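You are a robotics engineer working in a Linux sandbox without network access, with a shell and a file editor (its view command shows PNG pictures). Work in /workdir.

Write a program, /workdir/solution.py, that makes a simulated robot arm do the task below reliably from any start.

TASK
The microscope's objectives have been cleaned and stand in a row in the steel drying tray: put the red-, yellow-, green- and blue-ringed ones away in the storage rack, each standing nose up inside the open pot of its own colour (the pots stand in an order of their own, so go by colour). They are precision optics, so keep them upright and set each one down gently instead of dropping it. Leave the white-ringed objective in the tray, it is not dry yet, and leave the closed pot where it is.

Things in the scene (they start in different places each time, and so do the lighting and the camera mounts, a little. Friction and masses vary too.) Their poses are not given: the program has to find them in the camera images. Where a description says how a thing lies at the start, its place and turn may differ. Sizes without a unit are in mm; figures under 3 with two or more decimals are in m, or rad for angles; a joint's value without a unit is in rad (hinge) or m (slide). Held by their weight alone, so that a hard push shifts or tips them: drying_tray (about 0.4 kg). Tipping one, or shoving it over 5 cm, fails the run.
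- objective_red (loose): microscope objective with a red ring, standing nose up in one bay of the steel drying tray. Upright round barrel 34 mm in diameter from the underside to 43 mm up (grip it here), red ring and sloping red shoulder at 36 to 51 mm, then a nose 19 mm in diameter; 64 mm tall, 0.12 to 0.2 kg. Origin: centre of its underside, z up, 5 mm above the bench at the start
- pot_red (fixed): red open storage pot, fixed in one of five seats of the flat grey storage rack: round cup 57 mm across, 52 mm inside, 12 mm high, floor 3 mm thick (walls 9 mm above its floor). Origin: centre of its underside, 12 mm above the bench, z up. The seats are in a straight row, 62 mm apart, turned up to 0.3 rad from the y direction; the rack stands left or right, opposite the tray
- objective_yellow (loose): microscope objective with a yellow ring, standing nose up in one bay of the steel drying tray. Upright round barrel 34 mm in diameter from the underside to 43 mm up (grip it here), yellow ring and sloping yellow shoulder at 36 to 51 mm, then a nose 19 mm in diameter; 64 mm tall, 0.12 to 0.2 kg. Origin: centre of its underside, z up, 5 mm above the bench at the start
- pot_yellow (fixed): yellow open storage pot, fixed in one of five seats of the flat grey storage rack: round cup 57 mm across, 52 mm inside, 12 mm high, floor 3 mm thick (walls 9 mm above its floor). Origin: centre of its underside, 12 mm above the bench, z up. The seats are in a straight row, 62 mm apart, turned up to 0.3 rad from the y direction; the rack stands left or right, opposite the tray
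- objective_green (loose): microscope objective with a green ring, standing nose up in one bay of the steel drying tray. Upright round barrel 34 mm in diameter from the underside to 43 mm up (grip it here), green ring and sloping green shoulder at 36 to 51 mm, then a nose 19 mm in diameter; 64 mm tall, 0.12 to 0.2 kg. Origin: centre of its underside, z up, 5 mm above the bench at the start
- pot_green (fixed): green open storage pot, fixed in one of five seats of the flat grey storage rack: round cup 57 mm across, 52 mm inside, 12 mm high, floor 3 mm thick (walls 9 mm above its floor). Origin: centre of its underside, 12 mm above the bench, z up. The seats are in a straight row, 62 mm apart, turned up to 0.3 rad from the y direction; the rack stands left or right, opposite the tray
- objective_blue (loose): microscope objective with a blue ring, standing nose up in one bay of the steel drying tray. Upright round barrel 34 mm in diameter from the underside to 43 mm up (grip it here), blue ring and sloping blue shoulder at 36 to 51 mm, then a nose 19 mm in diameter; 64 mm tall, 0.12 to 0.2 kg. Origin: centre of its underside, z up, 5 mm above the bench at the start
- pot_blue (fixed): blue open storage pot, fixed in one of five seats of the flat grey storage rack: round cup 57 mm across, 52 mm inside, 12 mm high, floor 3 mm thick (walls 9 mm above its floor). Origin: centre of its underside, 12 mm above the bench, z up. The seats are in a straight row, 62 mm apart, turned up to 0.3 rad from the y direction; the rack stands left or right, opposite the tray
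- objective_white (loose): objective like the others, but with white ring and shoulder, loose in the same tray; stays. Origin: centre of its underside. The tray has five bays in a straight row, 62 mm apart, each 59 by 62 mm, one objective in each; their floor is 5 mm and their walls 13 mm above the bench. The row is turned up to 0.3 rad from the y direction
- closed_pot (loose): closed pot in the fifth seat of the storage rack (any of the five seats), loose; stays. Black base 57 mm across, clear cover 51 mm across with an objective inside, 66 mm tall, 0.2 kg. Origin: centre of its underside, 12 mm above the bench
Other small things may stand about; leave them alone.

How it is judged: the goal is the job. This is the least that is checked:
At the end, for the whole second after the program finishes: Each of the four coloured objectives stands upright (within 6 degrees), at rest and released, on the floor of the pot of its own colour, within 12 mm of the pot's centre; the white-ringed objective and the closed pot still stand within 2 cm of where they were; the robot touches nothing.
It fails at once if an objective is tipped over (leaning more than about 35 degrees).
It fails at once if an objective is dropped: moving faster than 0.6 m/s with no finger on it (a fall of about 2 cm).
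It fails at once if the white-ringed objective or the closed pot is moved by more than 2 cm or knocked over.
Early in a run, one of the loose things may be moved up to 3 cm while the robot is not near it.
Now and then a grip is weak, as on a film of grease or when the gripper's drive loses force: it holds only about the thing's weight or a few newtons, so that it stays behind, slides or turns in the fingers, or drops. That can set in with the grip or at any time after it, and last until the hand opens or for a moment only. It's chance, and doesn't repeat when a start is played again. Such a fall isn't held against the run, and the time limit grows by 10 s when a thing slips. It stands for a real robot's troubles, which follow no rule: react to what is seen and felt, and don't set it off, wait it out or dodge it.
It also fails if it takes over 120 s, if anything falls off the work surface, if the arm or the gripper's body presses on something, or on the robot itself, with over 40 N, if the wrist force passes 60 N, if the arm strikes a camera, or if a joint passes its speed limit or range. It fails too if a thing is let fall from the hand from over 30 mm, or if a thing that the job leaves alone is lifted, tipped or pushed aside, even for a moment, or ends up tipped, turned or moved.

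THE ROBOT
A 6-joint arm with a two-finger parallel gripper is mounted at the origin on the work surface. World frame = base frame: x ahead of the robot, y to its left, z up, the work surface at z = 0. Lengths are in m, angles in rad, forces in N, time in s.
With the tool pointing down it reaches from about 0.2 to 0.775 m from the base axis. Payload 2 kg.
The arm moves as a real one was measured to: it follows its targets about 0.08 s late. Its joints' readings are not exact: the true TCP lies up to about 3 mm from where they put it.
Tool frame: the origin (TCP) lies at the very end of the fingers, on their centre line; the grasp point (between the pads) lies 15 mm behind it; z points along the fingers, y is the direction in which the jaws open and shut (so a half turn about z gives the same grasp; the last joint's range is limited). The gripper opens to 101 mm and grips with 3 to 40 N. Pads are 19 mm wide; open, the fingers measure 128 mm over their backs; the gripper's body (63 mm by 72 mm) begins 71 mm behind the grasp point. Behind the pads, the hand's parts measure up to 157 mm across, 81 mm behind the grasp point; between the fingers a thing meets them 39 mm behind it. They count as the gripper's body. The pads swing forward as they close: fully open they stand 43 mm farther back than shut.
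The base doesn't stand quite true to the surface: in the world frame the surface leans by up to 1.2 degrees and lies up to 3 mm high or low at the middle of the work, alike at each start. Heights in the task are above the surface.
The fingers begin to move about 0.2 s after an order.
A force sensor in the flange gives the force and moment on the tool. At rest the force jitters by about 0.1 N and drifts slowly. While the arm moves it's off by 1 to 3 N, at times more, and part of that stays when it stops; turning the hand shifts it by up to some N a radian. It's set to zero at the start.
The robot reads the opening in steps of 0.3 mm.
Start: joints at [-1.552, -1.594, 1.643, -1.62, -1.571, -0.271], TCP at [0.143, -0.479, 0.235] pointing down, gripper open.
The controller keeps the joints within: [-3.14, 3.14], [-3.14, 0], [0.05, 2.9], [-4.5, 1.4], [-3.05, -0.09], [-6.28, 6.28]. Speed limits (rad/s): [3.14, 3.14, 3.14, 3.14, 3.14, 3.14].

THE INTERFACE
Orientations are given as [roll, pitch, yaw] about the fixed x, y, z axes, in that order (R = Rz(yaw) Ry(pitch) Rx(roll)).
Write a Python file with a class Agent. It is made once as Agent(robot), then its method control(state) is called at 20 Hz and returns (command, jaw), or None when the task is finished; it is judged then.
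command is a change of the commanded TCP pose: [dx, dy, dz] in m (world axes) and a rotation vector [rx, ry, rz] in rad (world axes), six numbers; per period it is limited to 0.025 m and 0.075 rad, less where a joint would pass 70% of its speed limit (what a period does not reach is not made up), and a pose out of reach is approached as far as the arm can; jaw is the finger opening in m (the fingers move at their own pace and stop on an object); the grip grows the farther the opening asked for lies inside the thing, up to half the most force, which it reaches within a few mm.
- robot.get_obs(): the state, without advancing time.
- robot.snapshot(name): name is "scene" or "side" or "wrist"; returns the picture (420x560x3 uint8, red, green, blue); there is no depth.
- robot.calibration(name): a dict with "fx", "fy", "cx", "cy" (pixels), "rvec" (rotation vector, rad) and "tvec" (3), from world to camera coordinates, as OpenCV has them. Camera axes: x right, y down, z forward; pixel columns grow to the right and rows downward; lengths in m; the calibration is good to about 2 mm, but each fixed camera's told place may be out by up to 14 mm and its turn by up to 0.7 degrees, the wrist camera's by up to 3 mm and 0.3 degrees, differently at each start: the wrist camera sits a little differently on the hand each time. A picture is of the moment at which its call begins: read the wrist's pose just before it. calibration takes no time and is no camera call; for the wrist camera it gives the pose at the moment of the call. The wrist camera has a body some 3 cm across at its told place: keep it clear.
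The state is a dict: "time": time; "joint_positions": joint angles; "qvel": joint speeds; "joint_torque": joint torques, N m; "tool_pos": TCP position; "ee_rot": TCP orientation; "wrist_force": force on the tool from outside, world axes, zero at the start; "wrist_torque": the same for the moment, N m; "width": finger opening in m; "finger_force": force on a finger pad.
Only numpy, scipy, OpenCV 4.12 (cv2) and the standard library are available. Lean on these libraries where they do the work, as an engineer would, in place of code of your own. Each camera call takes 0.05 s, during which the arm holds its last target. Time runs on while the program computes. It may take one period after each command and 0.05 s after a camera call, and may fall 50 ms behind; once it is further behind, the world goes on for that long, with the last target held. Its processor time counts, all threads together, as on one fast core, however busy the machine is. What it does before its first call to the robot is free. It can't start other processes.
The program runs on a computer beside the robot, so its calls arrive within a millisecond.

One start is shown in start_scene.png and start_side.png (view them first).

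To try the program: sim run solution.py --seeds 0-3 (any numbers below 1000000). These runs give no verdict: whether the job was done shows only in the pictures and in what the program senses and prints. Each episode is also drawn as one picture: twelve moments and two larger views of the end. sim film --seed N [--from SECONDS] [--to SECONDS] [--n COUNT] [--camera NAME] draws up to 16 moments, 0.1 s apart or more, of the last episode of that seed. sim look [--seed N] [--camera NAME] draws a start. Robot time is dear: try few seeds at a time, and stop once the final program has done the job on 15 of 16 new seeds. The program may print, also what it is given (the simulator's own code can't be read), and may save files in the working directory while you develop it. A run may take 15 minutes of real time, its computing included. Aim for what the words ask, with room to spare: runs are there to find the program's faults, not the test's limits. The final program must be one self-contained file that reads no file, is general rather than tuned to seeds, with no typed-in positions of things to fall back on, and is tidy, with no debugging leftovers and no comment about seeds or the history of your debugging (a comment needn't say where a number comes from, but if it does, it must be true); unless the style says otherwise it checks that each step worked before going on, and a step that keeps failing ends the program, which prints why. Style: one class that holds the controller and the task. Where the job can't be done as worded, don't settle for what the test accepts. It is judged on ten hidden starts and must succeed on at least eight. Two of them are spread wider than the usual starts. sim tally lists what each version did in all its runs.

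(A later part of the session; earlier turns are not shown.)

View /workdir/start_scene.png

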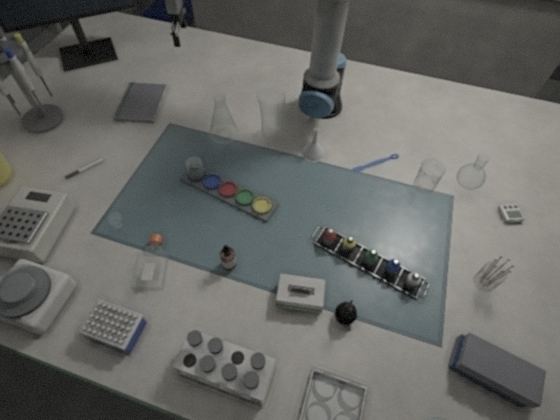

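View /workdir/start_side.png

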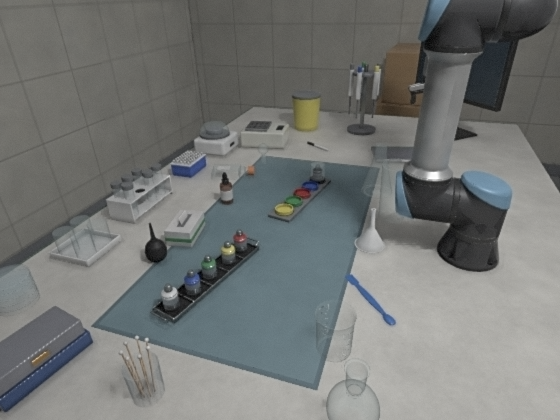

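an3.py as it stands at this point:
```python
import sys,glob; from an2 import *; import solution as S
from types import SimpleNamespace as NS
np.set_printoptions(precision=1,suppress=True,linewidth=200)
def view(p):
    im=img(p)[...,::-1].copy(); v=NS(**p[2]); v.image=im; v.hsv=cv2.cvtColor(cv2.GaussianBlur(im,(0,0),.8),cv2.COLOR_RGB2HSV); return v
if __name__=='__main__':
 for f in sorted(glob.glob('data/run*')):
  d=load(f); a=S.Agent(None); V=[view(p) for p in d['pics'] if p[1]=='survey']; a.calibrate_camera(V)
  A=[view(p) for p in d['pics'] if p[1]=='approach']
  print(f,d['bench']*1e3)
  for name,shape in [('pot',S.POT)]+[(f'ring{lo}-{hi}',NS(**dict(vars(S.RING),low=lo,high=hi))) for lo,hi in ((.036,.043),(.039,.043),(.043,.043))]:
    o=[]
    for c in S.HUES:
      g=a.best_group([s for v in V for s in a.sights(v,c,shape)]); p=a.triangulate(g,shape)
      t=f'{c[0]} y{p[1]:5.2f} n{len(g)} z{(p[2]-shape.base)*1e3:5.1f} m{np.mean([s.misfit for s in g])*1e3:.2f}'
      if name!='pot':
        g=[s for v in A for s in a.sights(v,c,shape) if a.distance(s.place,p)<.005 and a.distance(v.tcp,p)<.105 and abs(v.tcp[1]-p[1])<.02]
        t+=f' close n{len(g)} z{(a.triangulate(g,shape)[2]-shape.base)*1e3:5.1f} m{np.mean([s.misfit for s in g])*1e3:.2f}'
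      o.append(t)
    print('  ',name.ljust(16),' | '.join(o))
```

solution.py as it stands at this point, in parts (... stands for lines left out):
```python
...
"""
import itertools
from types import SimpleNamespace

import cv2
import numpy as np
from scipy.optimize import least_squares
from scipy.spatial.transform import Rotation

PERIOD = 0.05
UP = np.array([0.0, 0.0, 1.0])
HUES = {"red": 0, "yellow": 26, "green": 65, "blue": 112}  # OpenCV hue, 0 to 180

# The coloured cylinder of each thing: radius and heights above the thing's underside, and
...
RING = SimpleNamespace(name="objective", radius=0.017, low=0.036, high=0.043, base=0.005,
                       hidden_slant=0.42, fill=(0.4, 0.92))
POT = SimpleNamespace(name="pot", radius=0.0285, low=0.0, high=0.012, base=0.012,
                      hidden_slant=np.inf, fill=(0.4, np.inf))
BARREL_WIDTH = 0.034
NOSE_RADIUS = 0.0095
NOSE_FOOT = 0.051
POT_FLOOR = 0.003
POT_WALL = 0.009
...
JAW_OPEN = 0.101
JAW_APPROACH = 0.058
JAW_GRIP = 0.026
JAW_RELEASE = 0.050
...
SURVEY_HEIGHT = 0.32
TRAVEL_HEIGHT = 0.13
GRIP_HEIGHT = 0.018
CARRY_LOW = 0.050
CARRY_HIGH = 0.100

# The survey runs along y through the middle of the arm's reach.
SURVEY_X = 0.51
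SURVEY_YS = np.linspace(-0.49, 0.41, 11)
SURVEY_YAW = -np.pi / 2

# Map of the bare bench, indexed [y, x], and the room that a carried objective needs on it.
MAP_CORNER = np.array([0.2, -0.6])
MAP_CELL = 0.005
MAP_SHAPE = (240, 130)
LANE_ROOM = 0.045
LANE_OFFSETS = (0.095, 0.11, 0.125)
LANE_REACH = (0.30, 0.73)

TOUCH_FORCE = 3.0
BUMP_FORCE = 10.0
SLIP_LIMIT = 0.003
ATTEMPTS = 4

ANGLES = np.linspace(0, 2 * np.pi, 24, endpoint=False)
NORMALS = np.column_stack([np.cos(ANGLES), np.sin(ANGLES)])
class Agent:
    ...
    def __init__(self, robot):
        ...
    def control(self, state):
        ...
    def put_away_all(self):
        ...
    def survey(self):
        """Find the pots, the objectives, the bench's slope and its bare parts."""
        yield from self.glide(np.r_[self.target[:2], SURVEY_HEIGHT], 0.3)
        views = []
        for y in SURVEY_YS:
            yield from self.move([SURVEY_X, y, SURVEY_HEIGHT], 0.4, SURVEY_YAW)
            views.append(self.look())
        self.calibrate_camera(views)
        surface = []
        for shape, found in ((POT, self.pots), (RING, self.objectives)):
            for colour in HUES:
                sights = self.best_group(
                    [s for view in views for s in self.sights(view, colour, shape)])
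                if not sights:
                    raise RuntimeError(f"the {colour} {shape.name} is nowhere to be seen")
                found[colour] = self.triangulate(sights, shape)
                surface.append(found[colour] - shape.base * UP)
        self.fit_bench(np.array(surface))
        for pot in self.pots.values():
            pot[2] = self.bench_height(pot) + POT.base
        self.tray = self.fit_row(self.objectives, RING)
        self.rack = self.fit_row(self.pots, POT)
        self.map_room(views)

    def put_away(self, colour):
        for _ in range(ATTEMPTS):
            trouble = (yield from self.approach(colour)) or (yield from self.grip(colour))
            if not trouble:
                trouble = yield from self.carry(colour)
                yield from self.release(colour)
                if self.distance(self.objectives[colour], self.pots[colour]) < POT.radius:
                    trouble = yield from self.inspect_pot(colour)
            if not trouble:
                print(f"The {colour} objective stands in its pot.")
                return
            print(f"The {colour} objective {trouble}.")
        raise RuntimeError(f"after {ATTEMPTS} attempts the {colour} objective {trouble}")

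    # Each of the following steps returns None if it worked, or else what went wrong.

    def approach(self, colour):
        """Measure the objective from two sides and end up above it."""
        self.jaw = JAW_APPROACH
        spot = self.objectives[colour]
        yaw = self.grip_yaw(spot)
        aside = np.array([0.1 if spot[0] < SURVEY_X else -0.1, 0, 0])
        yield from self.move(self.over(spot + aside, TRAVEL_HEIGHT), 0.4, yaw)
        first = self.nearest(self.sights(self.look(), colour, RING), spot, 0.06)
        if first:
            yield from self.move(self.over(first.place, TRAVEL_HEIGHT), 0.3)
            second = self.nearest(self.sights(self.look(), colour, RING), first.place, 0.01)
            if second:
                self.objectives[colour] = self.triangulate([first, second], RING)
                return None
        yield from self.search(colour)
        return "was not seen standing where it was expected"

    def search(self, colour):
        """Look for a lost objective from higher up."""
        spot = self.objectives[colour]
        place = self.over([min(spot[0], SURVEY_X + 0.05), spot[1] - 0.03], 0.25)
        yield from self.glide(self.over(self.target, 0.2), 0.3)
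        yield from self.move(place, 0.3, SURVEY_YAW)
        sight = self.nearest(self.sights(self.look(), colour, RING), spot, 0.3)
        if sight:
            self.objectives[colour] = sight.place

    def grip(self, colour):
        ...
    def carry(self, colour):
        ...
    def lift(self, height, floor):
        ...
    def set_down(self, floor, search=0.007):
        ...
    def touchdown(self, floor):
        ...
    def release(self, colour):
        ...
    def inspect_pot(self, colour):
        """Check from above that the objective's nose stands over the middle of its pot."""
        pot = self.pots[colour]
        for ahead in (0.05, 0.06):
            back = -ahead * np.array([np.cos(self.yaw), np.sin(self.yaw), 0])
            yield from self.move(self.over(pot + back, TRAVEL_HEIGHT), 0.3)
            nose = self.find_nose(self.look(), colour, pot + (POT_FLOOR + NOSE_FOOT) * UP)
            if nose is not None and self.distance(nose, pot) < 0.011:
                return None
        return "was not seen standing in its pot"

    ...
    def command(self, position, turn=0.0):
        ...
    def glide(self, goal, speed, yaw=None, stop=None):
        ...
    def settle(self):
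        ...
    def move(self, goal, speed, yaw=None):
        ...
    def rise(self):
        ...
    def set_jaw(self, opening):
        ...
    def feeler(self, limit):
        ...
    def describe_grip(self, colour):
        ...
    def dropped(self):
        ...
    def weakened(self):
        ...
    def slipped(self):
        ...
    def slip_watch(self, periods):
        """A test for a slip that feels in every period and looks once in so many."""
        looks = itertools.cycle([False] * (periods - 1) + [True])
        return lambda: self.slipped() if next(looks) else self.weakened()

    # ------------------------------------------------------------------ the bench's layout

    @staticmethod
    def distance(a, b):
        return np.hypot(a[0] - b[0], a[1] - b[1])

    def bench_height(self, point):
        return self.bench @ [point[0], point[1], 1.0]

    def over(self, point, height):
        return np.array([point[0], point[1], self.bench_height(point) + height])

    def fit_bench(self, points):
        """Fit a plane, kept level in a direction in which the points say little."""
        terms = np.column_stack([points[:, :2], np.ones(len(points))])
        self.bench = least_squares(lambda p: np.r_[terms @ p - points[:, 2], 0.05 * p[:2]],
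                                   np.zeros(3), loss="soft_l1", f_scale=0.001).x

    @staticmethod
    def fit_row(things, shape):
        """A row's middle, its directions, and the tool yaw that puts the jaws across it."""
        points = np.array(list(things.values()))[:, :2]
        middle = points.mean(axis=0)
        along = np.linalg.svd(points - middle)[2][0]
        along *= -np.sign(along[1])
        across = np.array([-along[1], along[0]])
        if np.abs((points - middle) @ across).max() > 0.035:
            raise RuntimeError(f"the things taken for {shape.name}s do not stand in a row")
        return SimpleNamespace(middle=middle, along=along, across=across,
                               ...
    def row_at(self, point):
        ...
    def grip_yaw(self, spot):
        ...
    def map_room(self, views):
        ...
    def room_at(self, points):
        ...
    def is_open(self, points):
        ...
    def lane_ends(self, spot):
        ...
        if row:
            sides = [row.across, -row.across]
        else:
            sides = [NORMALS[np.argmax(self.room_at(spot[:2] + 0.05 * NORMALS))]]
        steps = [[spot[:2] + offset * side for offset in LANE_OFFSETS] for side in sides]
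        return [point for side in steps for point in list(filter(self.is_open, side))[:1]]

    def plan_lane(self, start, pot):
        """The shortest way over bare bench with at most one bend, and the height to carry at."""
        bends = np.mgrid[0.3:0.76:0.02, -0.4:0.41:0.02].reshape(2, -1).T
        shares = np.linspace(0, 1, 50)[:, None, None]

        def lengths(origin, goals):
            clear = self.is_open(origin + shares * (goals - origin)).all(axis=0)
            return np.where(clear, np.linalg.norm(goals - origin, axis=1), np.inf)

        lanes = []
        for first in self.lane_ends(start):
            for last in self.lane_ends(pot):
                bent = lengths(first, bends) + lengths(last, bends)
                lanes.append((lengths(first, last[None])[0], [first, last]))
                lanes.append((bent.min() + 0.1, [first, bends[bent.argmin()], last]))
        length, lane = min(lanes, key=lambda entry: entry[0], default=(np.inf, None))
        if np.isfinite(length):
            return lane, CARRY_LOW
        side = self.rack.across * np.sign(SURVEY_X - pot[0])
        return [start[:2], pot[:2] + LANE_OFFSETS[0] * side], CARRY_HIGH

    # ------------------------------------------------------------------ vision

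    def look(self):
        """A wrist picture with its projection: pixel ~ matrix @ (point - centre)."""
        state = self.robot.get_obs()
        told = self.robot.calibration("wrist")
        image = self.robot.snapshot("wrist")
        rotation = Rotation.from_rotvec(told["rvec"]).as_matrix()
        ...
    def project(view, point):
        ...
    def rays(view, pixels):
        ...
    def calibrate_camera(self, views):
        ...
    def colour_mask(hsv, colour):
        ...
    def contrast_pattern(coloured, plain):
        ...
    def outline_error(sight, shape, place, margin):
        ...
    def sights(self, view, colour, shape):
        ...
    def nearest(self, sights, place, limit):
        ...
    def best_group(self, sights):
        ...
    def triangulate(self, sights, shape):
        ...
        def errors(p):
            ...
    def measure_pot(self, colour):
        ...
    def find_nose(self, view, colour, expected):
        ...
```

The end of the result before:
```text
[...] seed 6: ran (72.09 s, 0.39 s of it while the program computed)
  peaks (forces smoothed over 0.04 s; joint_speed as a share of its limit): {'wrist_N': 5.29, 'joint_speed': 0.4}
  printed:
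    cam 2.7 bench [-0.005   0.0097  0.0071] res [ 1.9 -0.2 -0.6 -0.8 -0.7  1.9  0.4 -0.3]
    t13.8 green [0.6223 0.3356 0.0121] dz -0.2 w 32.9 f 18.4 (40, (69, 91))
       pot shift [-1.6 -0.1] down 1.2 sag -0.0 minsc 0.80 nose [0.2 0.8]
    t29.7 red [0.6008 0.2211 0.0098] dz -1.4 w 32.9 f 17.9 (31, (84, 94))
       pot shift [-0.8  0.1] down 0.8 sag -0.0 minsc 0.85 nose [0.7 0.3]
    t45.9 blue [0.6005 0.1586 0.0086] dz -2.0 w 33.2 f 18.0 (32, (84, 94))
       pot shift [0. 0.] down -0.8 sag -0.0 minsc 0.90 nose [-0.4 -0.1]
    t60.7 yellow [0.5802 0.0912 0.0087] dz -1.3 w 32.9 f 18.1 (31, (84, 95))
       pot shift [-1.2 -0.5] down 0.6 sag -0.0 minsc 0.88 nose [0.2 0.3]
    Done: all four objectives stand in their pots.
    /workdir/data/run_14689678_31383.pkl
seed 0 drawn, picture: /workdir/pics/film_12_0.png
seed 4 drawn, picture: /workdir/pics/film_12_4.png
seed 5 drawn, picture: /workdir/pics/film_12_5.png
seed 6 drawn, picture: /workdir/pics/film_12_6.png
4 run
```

```bash
cd /workdir; cat > an6.py <<'E'
from an3 import *
d=load('data/run_14629991_31381.pkl'); a=S.Agent(None); a.bench=d['bench']
ims=[]
for p in d['pics']:
  if p[1]!='survey' and len(ims)<3:
    v=view(p); im=v.image[...,::-1].copy(); m=a.colour_mask(v.hsv,'blue')
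    print(p[0],p[1],v.tcp,[(s.place*1e3,s.misfit) for s in a.sights(v,'blue',S.RING)])
    for c in S.HUES: cv2.drawContours(im,cv2.findContours(S.Agent.colour_mask(v.hsv,c),cv2.RETR_LIST,1)[0],-1,(255,0,255),1)
    ims.append(im)
r2=[]
for f in ('data/run_14687740_31378.pkl','data/run_14712317_31382.pkl','data/run_14689678_31383.pkl'):
    d=load(f)
    r=cv2.resize(np.clip(d['room'].T*2500,0,255).astype(np.uint8),(560,330)); r=cv2.cvtColor(r,cv2.COLOR_GRAY2BGR)
    r[cv2.resize((d['room'].T==0).astype(np.uint8),(560,330))>0]=(0,0,120)
    for st,tg,w in d['log']:
        if w.startswith('carry'): cv2.circle(r,(int((tg[1]+.6)/1.2*560),int((tg[0]-.2)/.65*330)),1,(0,200,0))
    r2.append(r)
cv2.imwrite('m0.png',np.vstack([np.hstack(ims),np.hstack(r2),plot(load('data/run_14712317_31382.pkl'),43,53)]))
E
python3 an6.py
```

View /workdir/m0.png

```text
10.7417 approach [0.5 0.3 0.1] []
12.5417 search [0.6 0.3 0.3] [(array([609.3, 307.9,   8.7]), np.float64(0.0003297183818061823))]
13.7917 approach [0.5 0.3 0.1] []
```

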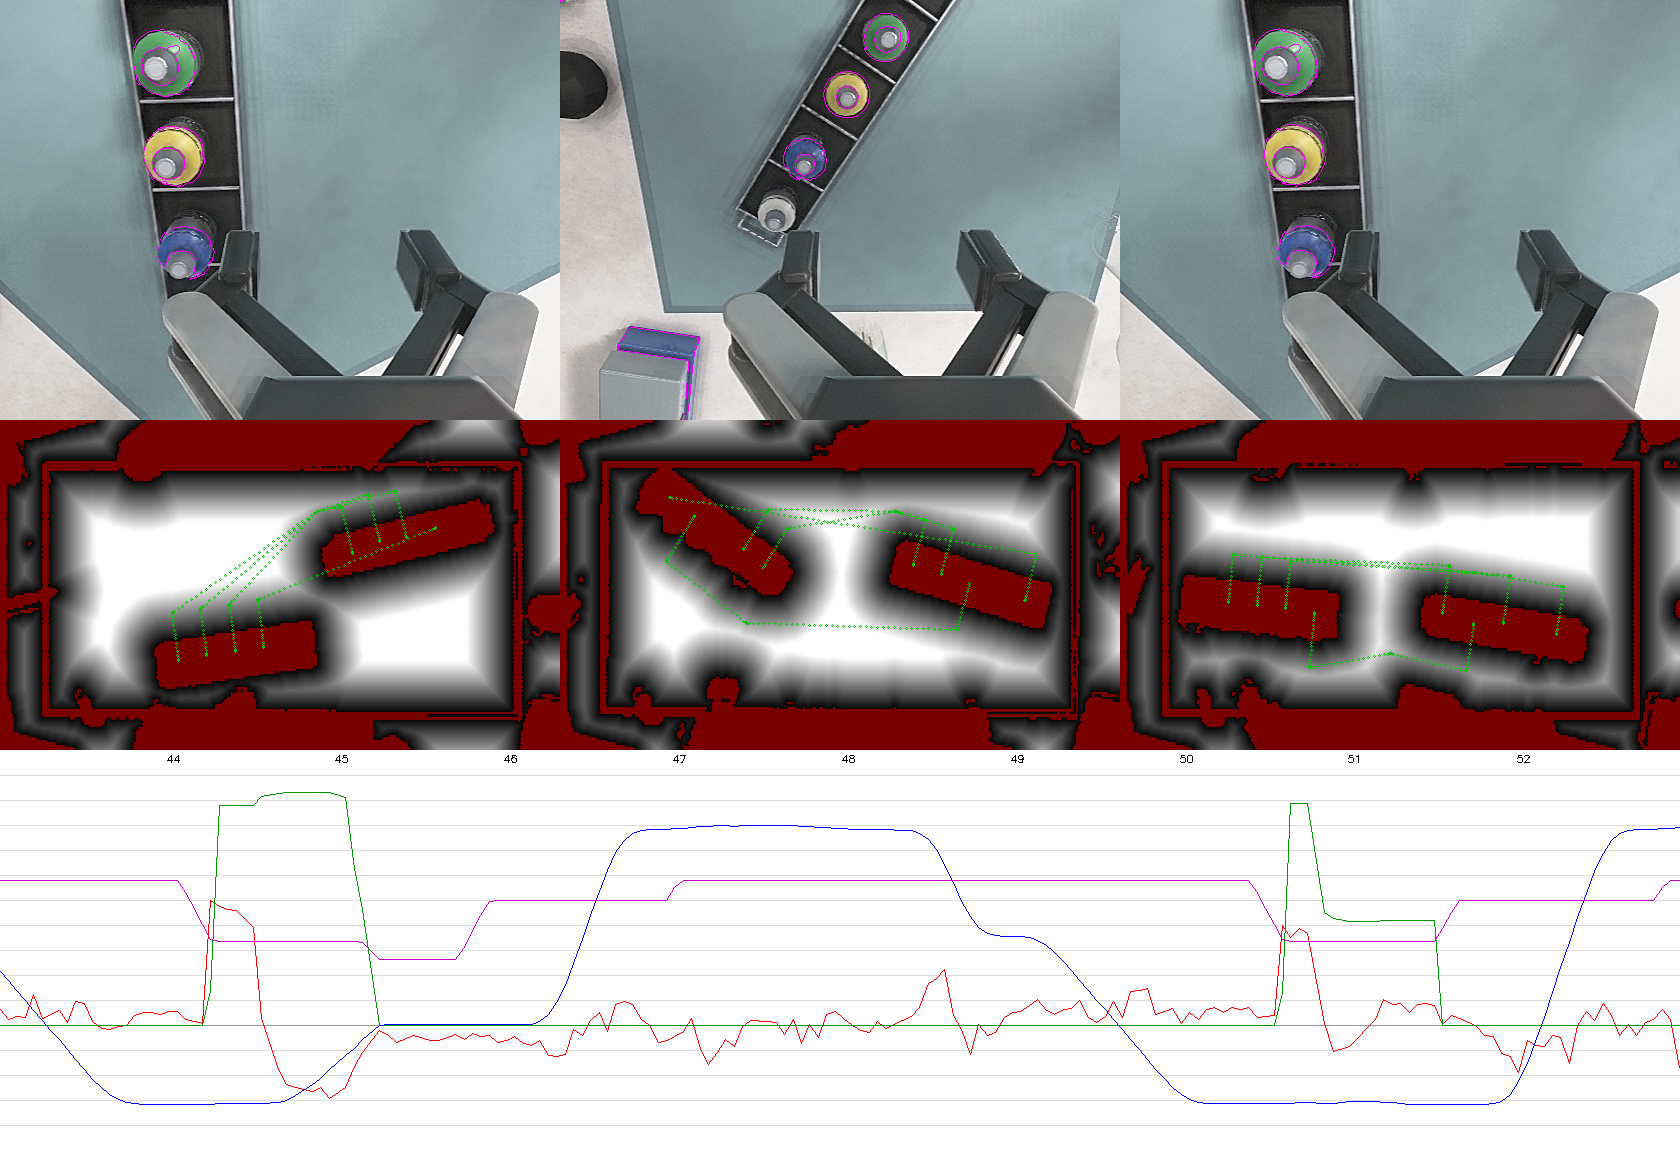

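```bash
cd /workdir; cat > ed.py <<'E'
class Ed:
    def __init__(e,f): e.f=f; e.s=open(f).read()
    def rep(e,a,b):
        assert e.s.count(a)==1,(e.s.count(a),a)
        e.s=e.s.replace(a,b); e.save()
    def between(e,a,b,new):
        i=e.s.index(a); j=e.s.index(b,i); e.s=e.s[:i]+new+e.s[j:]; e.save()
    def save(e): open(e.f,'w').write(e.s)
E
python3 - <<'E'
from ed import Ed
e=Ed('solution.py')
e.between("    def approach(self","    def search(self",'''    def approach(self, colour):
        """Measure the objective from beside it and from above it."""
        self.jaw = JAW_APPROACH
        spot = self.objectives[colour]
        yaw = self.grip_yaw(spot)
        ahead, across = self.tool_directions(yaw)
        aside = 0.02 * ahead + 0.09 * across * (1 if spot[0] < SURVEY_X else -1)
        yield from self.move(self.over(spot + aside, TRAVEL_HEIGHT), 0.4, yaw)
        first = self.nearest(self.sights(self.look(), colour, RING), spot, 0.06)
        if first:
            spot = first.place
        yield from self.move(self.over(spot, TRAVEL_HEIGHT), 0.3)
        second = self.nearest(self.sights(self.look(), colour, RING), spot, 0.01)
        if not second:
            yield from self.search(colour)
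            return "was not seen standing where it was expected"
        self.objectives[colour] = self.triangulate([first, second], RING) if first else second.place
        return None

''')
e.rep('''        for ahead in (0.05, 0.06):
            back = -ahead * np.array([np.cos(self.yaw), np.sin(self.yaw), 0])
            yield from self.move(self.over(pot + back, TRAVEL_HEIGHT), 0.3)
''','''        ahead, across = self.tool_directions(self.yaw)
        for shift in (0.05 * ahead, 0.05 * ahead - 0.04 * across):
            yield from self.move(self.over(pot + shift, TRAVEL_HEIGHT), 0.3)
''')
e.rep('''    def bench_height(self''','''    @staticmethod
    def tool_directions(yaw):
        """The level directions away from the wrist camera and along the jaw axis."""
        return np.array([-np.cos(yaw), -np.sin(yaw), 0]), np.array([-np.sin(yaw), np.cos(yaw), 0])

    def bench_height(self''')
e.between("    def plan_lane(self","    # ------------------------------------------------------------------ vision",'''    def plan_lane(self, start, pot):
        """A short way over bare bench with few bends, and the height to carry at.

        If there is none, the way leads high over everything to a place beside the pot.
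        """
        firsts, lasts = self.lane_ends(start), self.lane_ends(pot)
        if firsts and lasts:
            grid = np.mgrid[0.3:0.74:0.035, -0.5:0.5:0.05].reshape(2, -1).T
            nodes = np.vstack([firsts, lasts, grid[self.is_open(grid)]])
            legs = nodes[None] - nodes[:, None]
            clear = np.all([self.is_open(nodes[:, None] + share * legs)
                            for share in np.linspace(0, 1, 50)], axis=0)
            costs = np.where(clear, np.linalg.norm(legs, axis=2) + BEND_COST, 0)
            totals, previous, _ = dijkstra(costs, indices=range(len(firsts)), min_only=True,
                                           return_predecessors=True)
            way = [len(firsts) + np.argmin(totals[len(firsts):len(firsts) + len(lasts)])]
            if np.isfinite(totals[way[0]]):
                while previous[way[0]] >= 0:
                    way.insert(0, previous[way[0]])
                return nodes[way], CARRY_LOW
        side = self.rack.across * (1 if pot[0] < SURVEY_X else -1)
        return [start[:2], pot[:2] + LANE_OFFSETS[0] * side], CARRY_HIGH

''')
e.rep("LANE_REACH = (0.30, 0.73)\n","LANE_REACH = (0.30, 0.75)\nBEND_COST = 0.1\n")
e.rep("from scipy.spatial","from scipy.sparse.csgraph import dijkstra\nfrom scipy.spatial")
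E
cat > an7.py <<'E'
from an3 import *
import time
out=[]
for f in sorted(glob.glob('data/run*')):
  d=load(f); a=S.Agent(None); V=[view(p) for p in d['pics'] if p[1]=='survey']; a.calibrate_camera(V); n=[]
  for shape,found in ((S.POT,a.pots),(S.RING,a.objectives)):
    for c in S.HUES:
      al=[s for v in V for s in a.sights(v,c,shape)]; g=a.best_group(al); found[c]=a.triangulate(g,shape); n.append((len(g),len(al)))
  a.tray=a.fit_row(a.objectives,S.RING); a.rack=a.fit_row(a.pots,S.POT); a.room=d['room']
  r=cv2.resize(np.clip(d['room'].T*2500,0,255).astype(np.uint8),(560,330)); r=cv2.cvtColor(r,cv2.COLOR_GRAY2BGR)
  r[cv2.resize((d['room'].T==0).astype(np.uint8),(560,330))>0]=(0,0,120)
  for c in S.HUES:
    t=time.process_time(); l,h=a.plan_lane(a.objectives[c],a.pots[c]); t=time.process_time()-t
    P=np.vstack([a.objectives[c][:2],l,a.pots[c][:2]])
    cv2.polylines(r,[np.c_[(P[:,1]+.6)/1.2*560,(P[:,0]-.2)/.65*330].astype(np.int32)],False,(0,200,0) if h<.06 else (255,0,0))
  print(f,n,t,a.tray.yaw+np.pi/2,a.rack.yaw+np.pi/2); out.append(r)
while len(out)%3: out.append(0*r)
cv2.imwrite('m0.png',np.vstack([np.hstack(out[i:i+3]) for i in range(0,len(out),3)]))
E
python3 an7.py
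```

View /workdir/m0.png

```text
data/run_14629991_31381.pkl [(3, 3), (2, 2), (4, 4), (3, 3), (4, 4), (4, 4), (3, 3), (3, 3)] 0.022599627999999816 -0.5975336848225807 -0.19502231292318228
data/run_14687740_31378.pkl [(3, 3), (3, 3), (3, 3), (3, 3), (3, 3), (4, 4), (4, 4), (4, 4)] 0.02260923699999995 0.25619084129060177 0.1392388002809808
data/run_14689678_31383.pkl [(2, 2), (3, 3), (4, 4), (4, 4), (3, 3), (4, 4), (4, 4), (4, 4)] 0.023115697999999796 -0.16305407951282103 -0.10489938947430932
data/run_14712317_31382.pkl [(3, 3), (4, 4), (2, 2), (2, 2), (4, 6), (3, 3), (4, 4), (3, 3)] 0.01992109500000039 -0.5927291251133706 -0.27670464084935054
```

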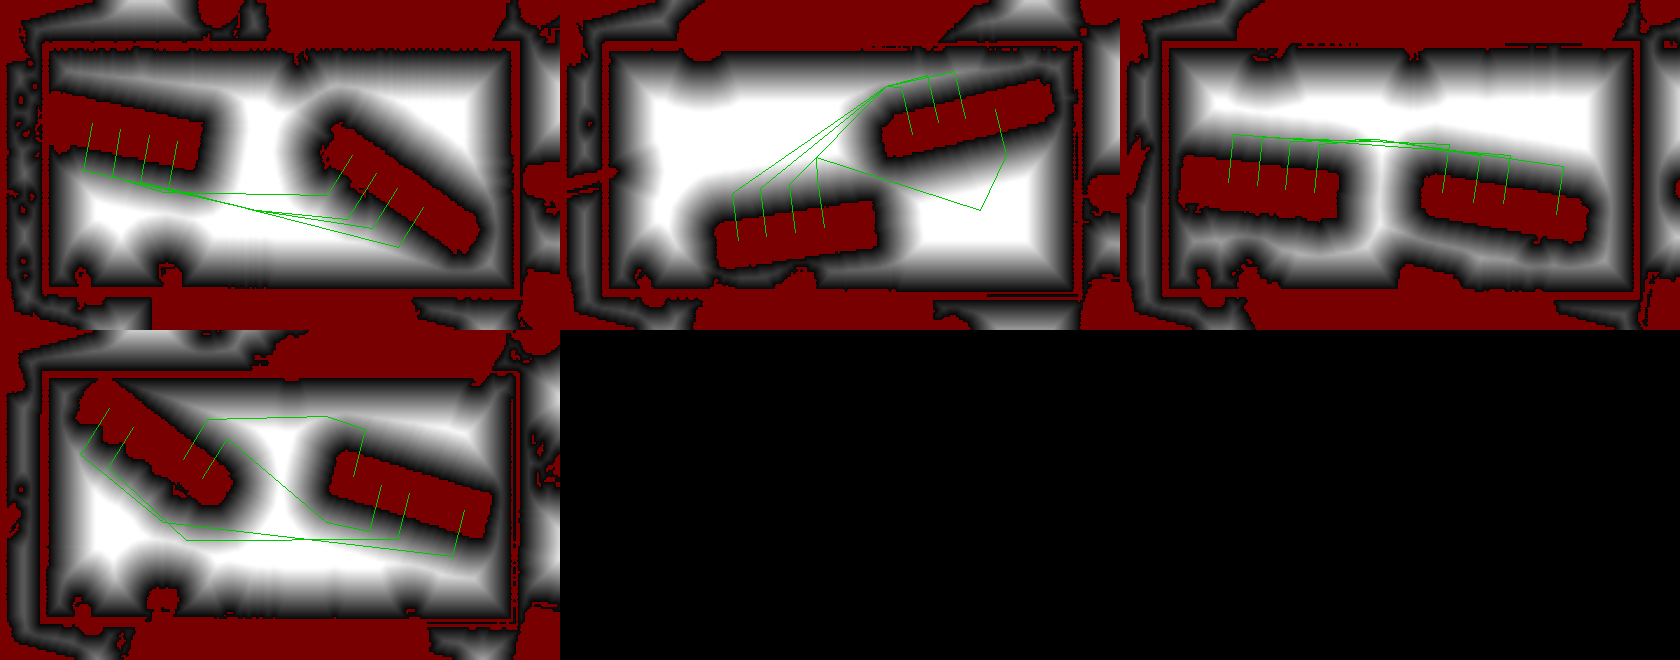

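```bash
cd /workdir; python3 - <<'E'
from ed import Ed
e=Ed('solution.py')
e.rep("np.linspace(-0.49, 0.41, 11)","np.linspace(-0.53, 0.39, 11)\nSURVEY_REACH = 0.70")
e.rep("            yield from self.move([SURVEY_X, y, SURVEY_HEIGHT]","            x = min(SURVEY_X, np.sqrt(SURVEY_REACH ** 2 - y ** 2))\n            yield from self.move([x, y, SURVEY_HEIGHT]")
from an3 import *
d=load('data/run_14712317_31382.pkl'); a=S.Agent(None)
print([(p[0],s.place*1e3,round(s.misfit*1e3,2)) for p in d['pics'] if p[1]=='survey' for s in a.sights(view(p),'red',S.RING)])
E
cat solution.py dbg_tail.py > dbg.py; sim run dbg.py --seeds 4,7,8,9 2>&1 | grep -v "stands in its pot"
```

```text
[(2.75, array([ 491.4, -167.5,    5. ]), np.float64(0.76)), (3.45, array([ 491.3, -166.8,    5. ]), np.float64(0.8)), (3.45, array([ 706.5, -253.9,    5. ]), np.float64(1.46)), (4.15, array([ 490.8, -166.1,    5. ]), np.float64(0.63)), (4.15, array([ 705.3, -248.8,    5. ]), np.float64(1.26)), (4.85, array([ 490.7, -166.1,    5. ]), np.float64(0.43))]
seed 4: ran (74.13 s, 0.43 s of it while the program computed)
  peaks (forces smoothed over 0.04 s; joint_speed as a share of its limit): {'wrist_N': 5.66, 'joint_speed': 0.37}
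  printed:
    cam 1.1 bench [ 0.0009  0.0123 -0.0008] res [-0.1  1.4 -0.6 -0.5 -0.9  1.   1.9 -0.8]
    t13.9 blue [0.6095 0.308  0.0061] dz -2.4 w 33.2 f 18.7 (31, (80, 92))
       pot shift [ 0.8 -0.8] down 0.3 sag -0.8 minsc 0.83 nose [-0.4  0.4]
    t29.4 yellow [0.5731 0.252  0.0043] dz -3.5 w 33.2 f 18.7 (31, (83, 95))
       pot shift [ 0.4 -0.5] down 0.0 sag -0.0 minsc 0.79 nose [0.2 0.3]
    t46.3 green [0.5427 0.2076 0.0052] dz -2.0 w 33.2 f 18.0 (30, (77, 88))
       pot shift [ 0.3 -0.4] down 0.7 sag -0.0 minsc 0.69 nose [-0.  -0.7]
    t61.7 red [0.506  0.1562 0.0034] dz -3.2 w 33.2 f 18.2 (30, (82, 91))
       pot shift [0. 0.] down 0.2 sag -0.0 minsc 0.72 nose [-0.3  0.9]
    Done: all four objectives stand in their pots.
    /workdir/data/run_14865468_18300.pkl
seed 7: ran (79.53 s, 0.43 s of it while the program computed)
  peaks (forces smoothed over 0.04 s; joint_speed as a share of its limit): {'wrist_N': 6.49, 'joint_speed': 0.37}
  printed:
    cam 1.1 bench [ 0.0104  0.0008 -0.0042] res [ 0.5  0.3 -1.2 -0.9  0.8 -0.2  1.7 -0.7]
    t14.4 yellow [ 0.5399 -0.119   0.005 ] dz -1.3 w 33.2 f 17.8 (31, (82, 92))
       pot shift [ 0.7 -0.3] down 1.5 sag -0.8 minsc 0.84 nose [0.4 0.8]
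    t30.1 red [ 0.5197 -0.1762  0.0057] dz -0.4 w 33.2 f 17.6 (30, (85, 91))
       pot shift [-0.6 -0.6] down 1.1 sag -0.0 minsc 0.86 nose [-0.5  0.1]
    t44.6 green [ 0.5104 -0.2376  0.0051] dz -0.8 w 33.2 f 17.7 (31, (80, 88))
       pot shift [-0.7 -0.4] down 0.6 sag -0.0 minsc 0.81 nose [0.6 0.3]
    t59.1 blue [ 0.4718 -0.3587  0.0035] dz -1.9 w 33.2 f 18.1 (30, (85, 90))
       SLIP t59.83 sag 3.8 w 32.7 f 23.1 sc 0.91 
       SLIP t59.98 sag 3.8 w 32.7 f 23.1 sc 0.91 
       SLIP t60.58 sag 3.8 w 32.7 f 23.1 sc 0.90 
       SLIP t61.98 sag 3.0 w 32.7 f 23.7 sc 0.91 
    The blue objective slipped as it was lifted.
    t67.3 blue [ 0.4722 -0.3584  0.0033] dz -2.1 w 33.2 f 18.1 (30, (85, 91))
       pot shift [ 2.  -0.5] down 0.1 sag -0.8 minsc 0.86 nose [0.1 0.2]
    Done: all four objectives stand in their pots.
    /workdir/data/run_14873276_18303.pkl
seed 8: ran (67.99 s, 0.39 s of it while the program computed)
  peaks (forces smoothed over 0.04 s; joint_speed as a share of its limit): {'wrist_N': 5.29, 'joint_speed': 0.37}
  printed:
    cam 0.8 bench [-0.0169  0.0057  0.0103] res [-1.3  0.5  0.1 -0.2 -0.5  1.6  1.2 -1.3]
    t13.8 blue [0.4769 0.2375 0.0066] dz -2.0 w 33.2 f 17.5 (32, (80, 92))
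       lane [array([0.4769, 0.2375]), array([0.4923, 0.0012])] 0.1
       pot shift [ 0.1 -0.3] down 1.3 sag -0.0 minsc 0.86 nose [-0.7 -0.2]
    t27.9 red [0.4809 0.178  0.0059] dz -2.3 w 33.2 f 17.5 (31, (81, 94))
       pot shift [-0.3 -0.9] down 0.8 sag -0.0 minsc 0.87 nose [-0.6 -0.2]
    t43.0 green [0.4755 0.1186 0.0056] dz -2.4 w 33.2 f 17.5 (31, (78, 92))
       pot shift [-0.1 -0.5] down 0.9 sag -0.0 minsc 0.79 nose [-0.6 -0.7]
    t57.1 yellow [0.4777 0.0509 0.0043] dz -3.2 w 33.2 f 17.7 (32, (83, 94))
       pot shift [ 0.2 -0.1] down 0.3 sag -0.0 minsc 0.87 nose [-0.1 -0.2]
    Done: all four objectives stand in their pots.
    /workdir/data/run_14878022_18304.pkl
seed 9: ran (71.14 s, 0.39 s of it while the program computed)
  peaks (forces smoothed over 0.04 s; joint_speed as a share of its limit): {'wrist_N': 4.37, 'joint_speed': 0.37}
  printed:
    cam 3.0 bench [-0.0136 -0.0049  0.0113] res [ 3.6  0.1 -0.8 -0.3 -1.2  0.6  1.8 -1.1]
    t14.3 blue [ 0.6074 -0.035   0.0068] dz -1.4 w 33.2 f 18.3 (33, (81, 89))
       pot shift [0.2 1.8] down 3.5 sag -0.0 minsc 0.87 nose [-0.2  0.2]
    t28.9 yellow [ 0.6002 -0.0936  0.0047] dz -3.8 w 33.2 f 18.3 (33, (84, 92))
       pot shift [0.1 1.7] down 1.4 sag -0.0 minsc 0.81 nose [-0.5 -0.4]
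    t44.1 red [ 0.5887 -0.2168  0.0047] dz -4.6 w 33.2 f 18.3 (42, (74, 89))
       pot shift [0.9 2.4] down 1.7 sag -0.0 minsc 0.89 nose [ 0.1 -0.8]
    t59.5 green [ 0.5775 -0.2832  0.0065] dz -3.3 w 32.9 f 18.5 (40, (70, 85))
       pot shift [0.6 1.4] down 2.4 sag 0.8 minsc 0.86 nose [-0.2  0.2]
    Done: all four objectives stand in their pots.
    /workdir/data/run_14880928_18301.pkl
seed 4 drawn, picture: /workdir/pics/film_16_4.png
seed 7 drawn, picture: /workdir/pics/film_16_7.png
seed 8 drawn, picture: /workdir/pics/film_16_8.png
seed 9 drawn, picture: /workdir/pics/film_16_9.png
4 run
```

```bash
cd /workdir; mv data/run_146* old/; python3 an7.py; cat > an8.py <<'E'
from an3 import *
for f in sorted(glob.glob('data/run*')+glob.glob('old/run*')):
  d=load(f); V=[view(p) for p in d['pics'] if p[1]=='survey']; o={}
  for v in V:
    h=v.hsv[:270].astype(int); hu=(h[...,0]+20)%180-20
    for c,(lo,hi) in dict(r=(-15,16),y=(17,40),g=(45,85),b=(103,130)).items():
      m=((hu>=lo)&(hu<=hi)&(h[...,1]>60)&(h[...,2]>35)).astype(np.uint8)
      n,l,st,ce=cv2.connectedComponentsWithStats(m)
      for j in range(1,n):
        if st[j,4]>350: o.setdefault(c,[]).append((int(np.median(hu[l==j])),int(np.median(h[...,1][l==j]))))
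  print(f[-10:],{c:(sorted({x[0] for x in v}),min(x[1] for x in v)) for c,v in o.items()}, 'lowest match',sorted((round(float(x[3]),2),round(x[0],1)) for x in d['sl'] if len(x)>3)[:3])
E
python3 an8.py
```

View /workdir/m0.png

View /workdir/pics/film_16_8.png

```text
data/run_14712317_31382.pkl [(3, 3), (4, 4), (2, 2), (2, 2), (4, 6), (3, 3), (4, 4), (3, 3)] 0.02227305700000004 -0.5927291251133706 -0.27670464084935054
data/run_14865468_18300.pkl [(3, 3), (3, 3), (4, 4), (4, 4), (4, 4), (4, 4), (3, 3), (3, 3)] 0.0223930269999999 -0.5968480654598634 -0.19847443308065982
data/run_14873276_18303.pkl [(4, 4), (2, 2), (4, 4), (3, 3), (3, 3), (4, 4), (4, 4), (3, 3)] 0.017088003000000018 -0.2701169312852647 0.18692975444944082
data/run_14878022_18304.pkl [(3, 3), (1, 1), (3, 3), (3, 3), (3, 3), (4, 4), (3, 3), (4, 4)] 0.01963174500000031 0.00018774271687505006 -0.07588607015911641
data/run_14880928_18301.pkl [(2, 2), (4, 4), (3, 3), (3, 3), (4, 4), (3, 3), (3, 3), (4, 4)] 0.02161748699999988 -0.11510151322169526 0.2421818498863051
_31382.pkl {'y': ([21, 22], 102), 'b': ([109, 110, 111, 113, 114], 89), 'r': ([-1, 0, 9], 101), 'g': ([64, 65, 66, 67, 68, 69], 78)} lowest match [(0.42, 45.4), (0.44, 45.5), (0.68, 45.2)]
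_18300.pkl {'r': ([0, 1, 9, 10], 100), 'y': ([23, 24], 95), 'g': ([65, 66, 67], 73), 'b': ([109, 110, 111, 112], 92)} lowest match [(0.69, 50.6), (0.69, 51.1), (0.69, 53.0)]
_18303.pkl {'b': ([108, 110, 112, 113], 81), 'r': ([0, 1, 11], 110), 'g': ([66, 67, 72], 82), 'y': ([25], 97)} lowest match [(0.81, 52.1), (0.82, 50.9), (0.84, 19.3)]
_18304.pkl {'r': ([0, 11], 113), 'g': ([65, 66], 83), 'y': ([25, 26], 96), 'b': ([108, 109, 110, 113], 95)} lowest match [(0.79, 47.3), (0.81, 47.0), (0.81, 47.5)]
_18301.pkl {'r': ([0, 1, 10], 91), 'g': ([65, 66, 67], 76), 'y': ([21, 22], 94), 'b': ([109, 110, 111, 112, 113, 114], 70)} lowest match [(0.81, 32.5), (0.81, 32.8), (0.82, 32.2)]
2_9473.pkl {'r': ([0, 10], 103), 'y': ([27, 28, 29], 90), 'g': ([65, 67, 68], 78), 'b': ([110, 111, 112], 82)} lowest match []
6_9476.pkl {'r': ([0, 10], 111), 'y': ([21, 22], 104), 'g': ([65, 66, 76], 73), 'b': ([108, 111, 112, 113], 90)} lowest match []
1_9474.pkl {'r': ([0, 10], 112), 'y': ([22, 23], 104), 'g': ([64, 65, 66, 70], 81), 'b': ([108, 109, 112, 113, 114], 91)} lowest match []
_31381.pkl {'r': ([0, 1, 9], 100), 'y': ([23, 24], 98), 'g': ([65, 66], 76), 'b': ([109, 110, 111, 112], 91)} lowest match []
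_31378.pkl {'r': ([0, 11], 115), 'y': ([25], 103), 'b': ([109, 110, 111, 112, 113], 83), 'g': ([65, 67, 68], 79)} lowest match [(0.86, 38.5), (0.88, 68.5), (0.89, 31.5)]
_31383.pkl {'r': ([0, 11, 12], 72), 'y': ([24, 25], 97), 'g': ([65, 66], 83), 'b': ([109, 110, 111, 112, 113], 81)} lowest match [(0.8, 19.5), (0.8, 21.0), (0.8, 21.7)]
```

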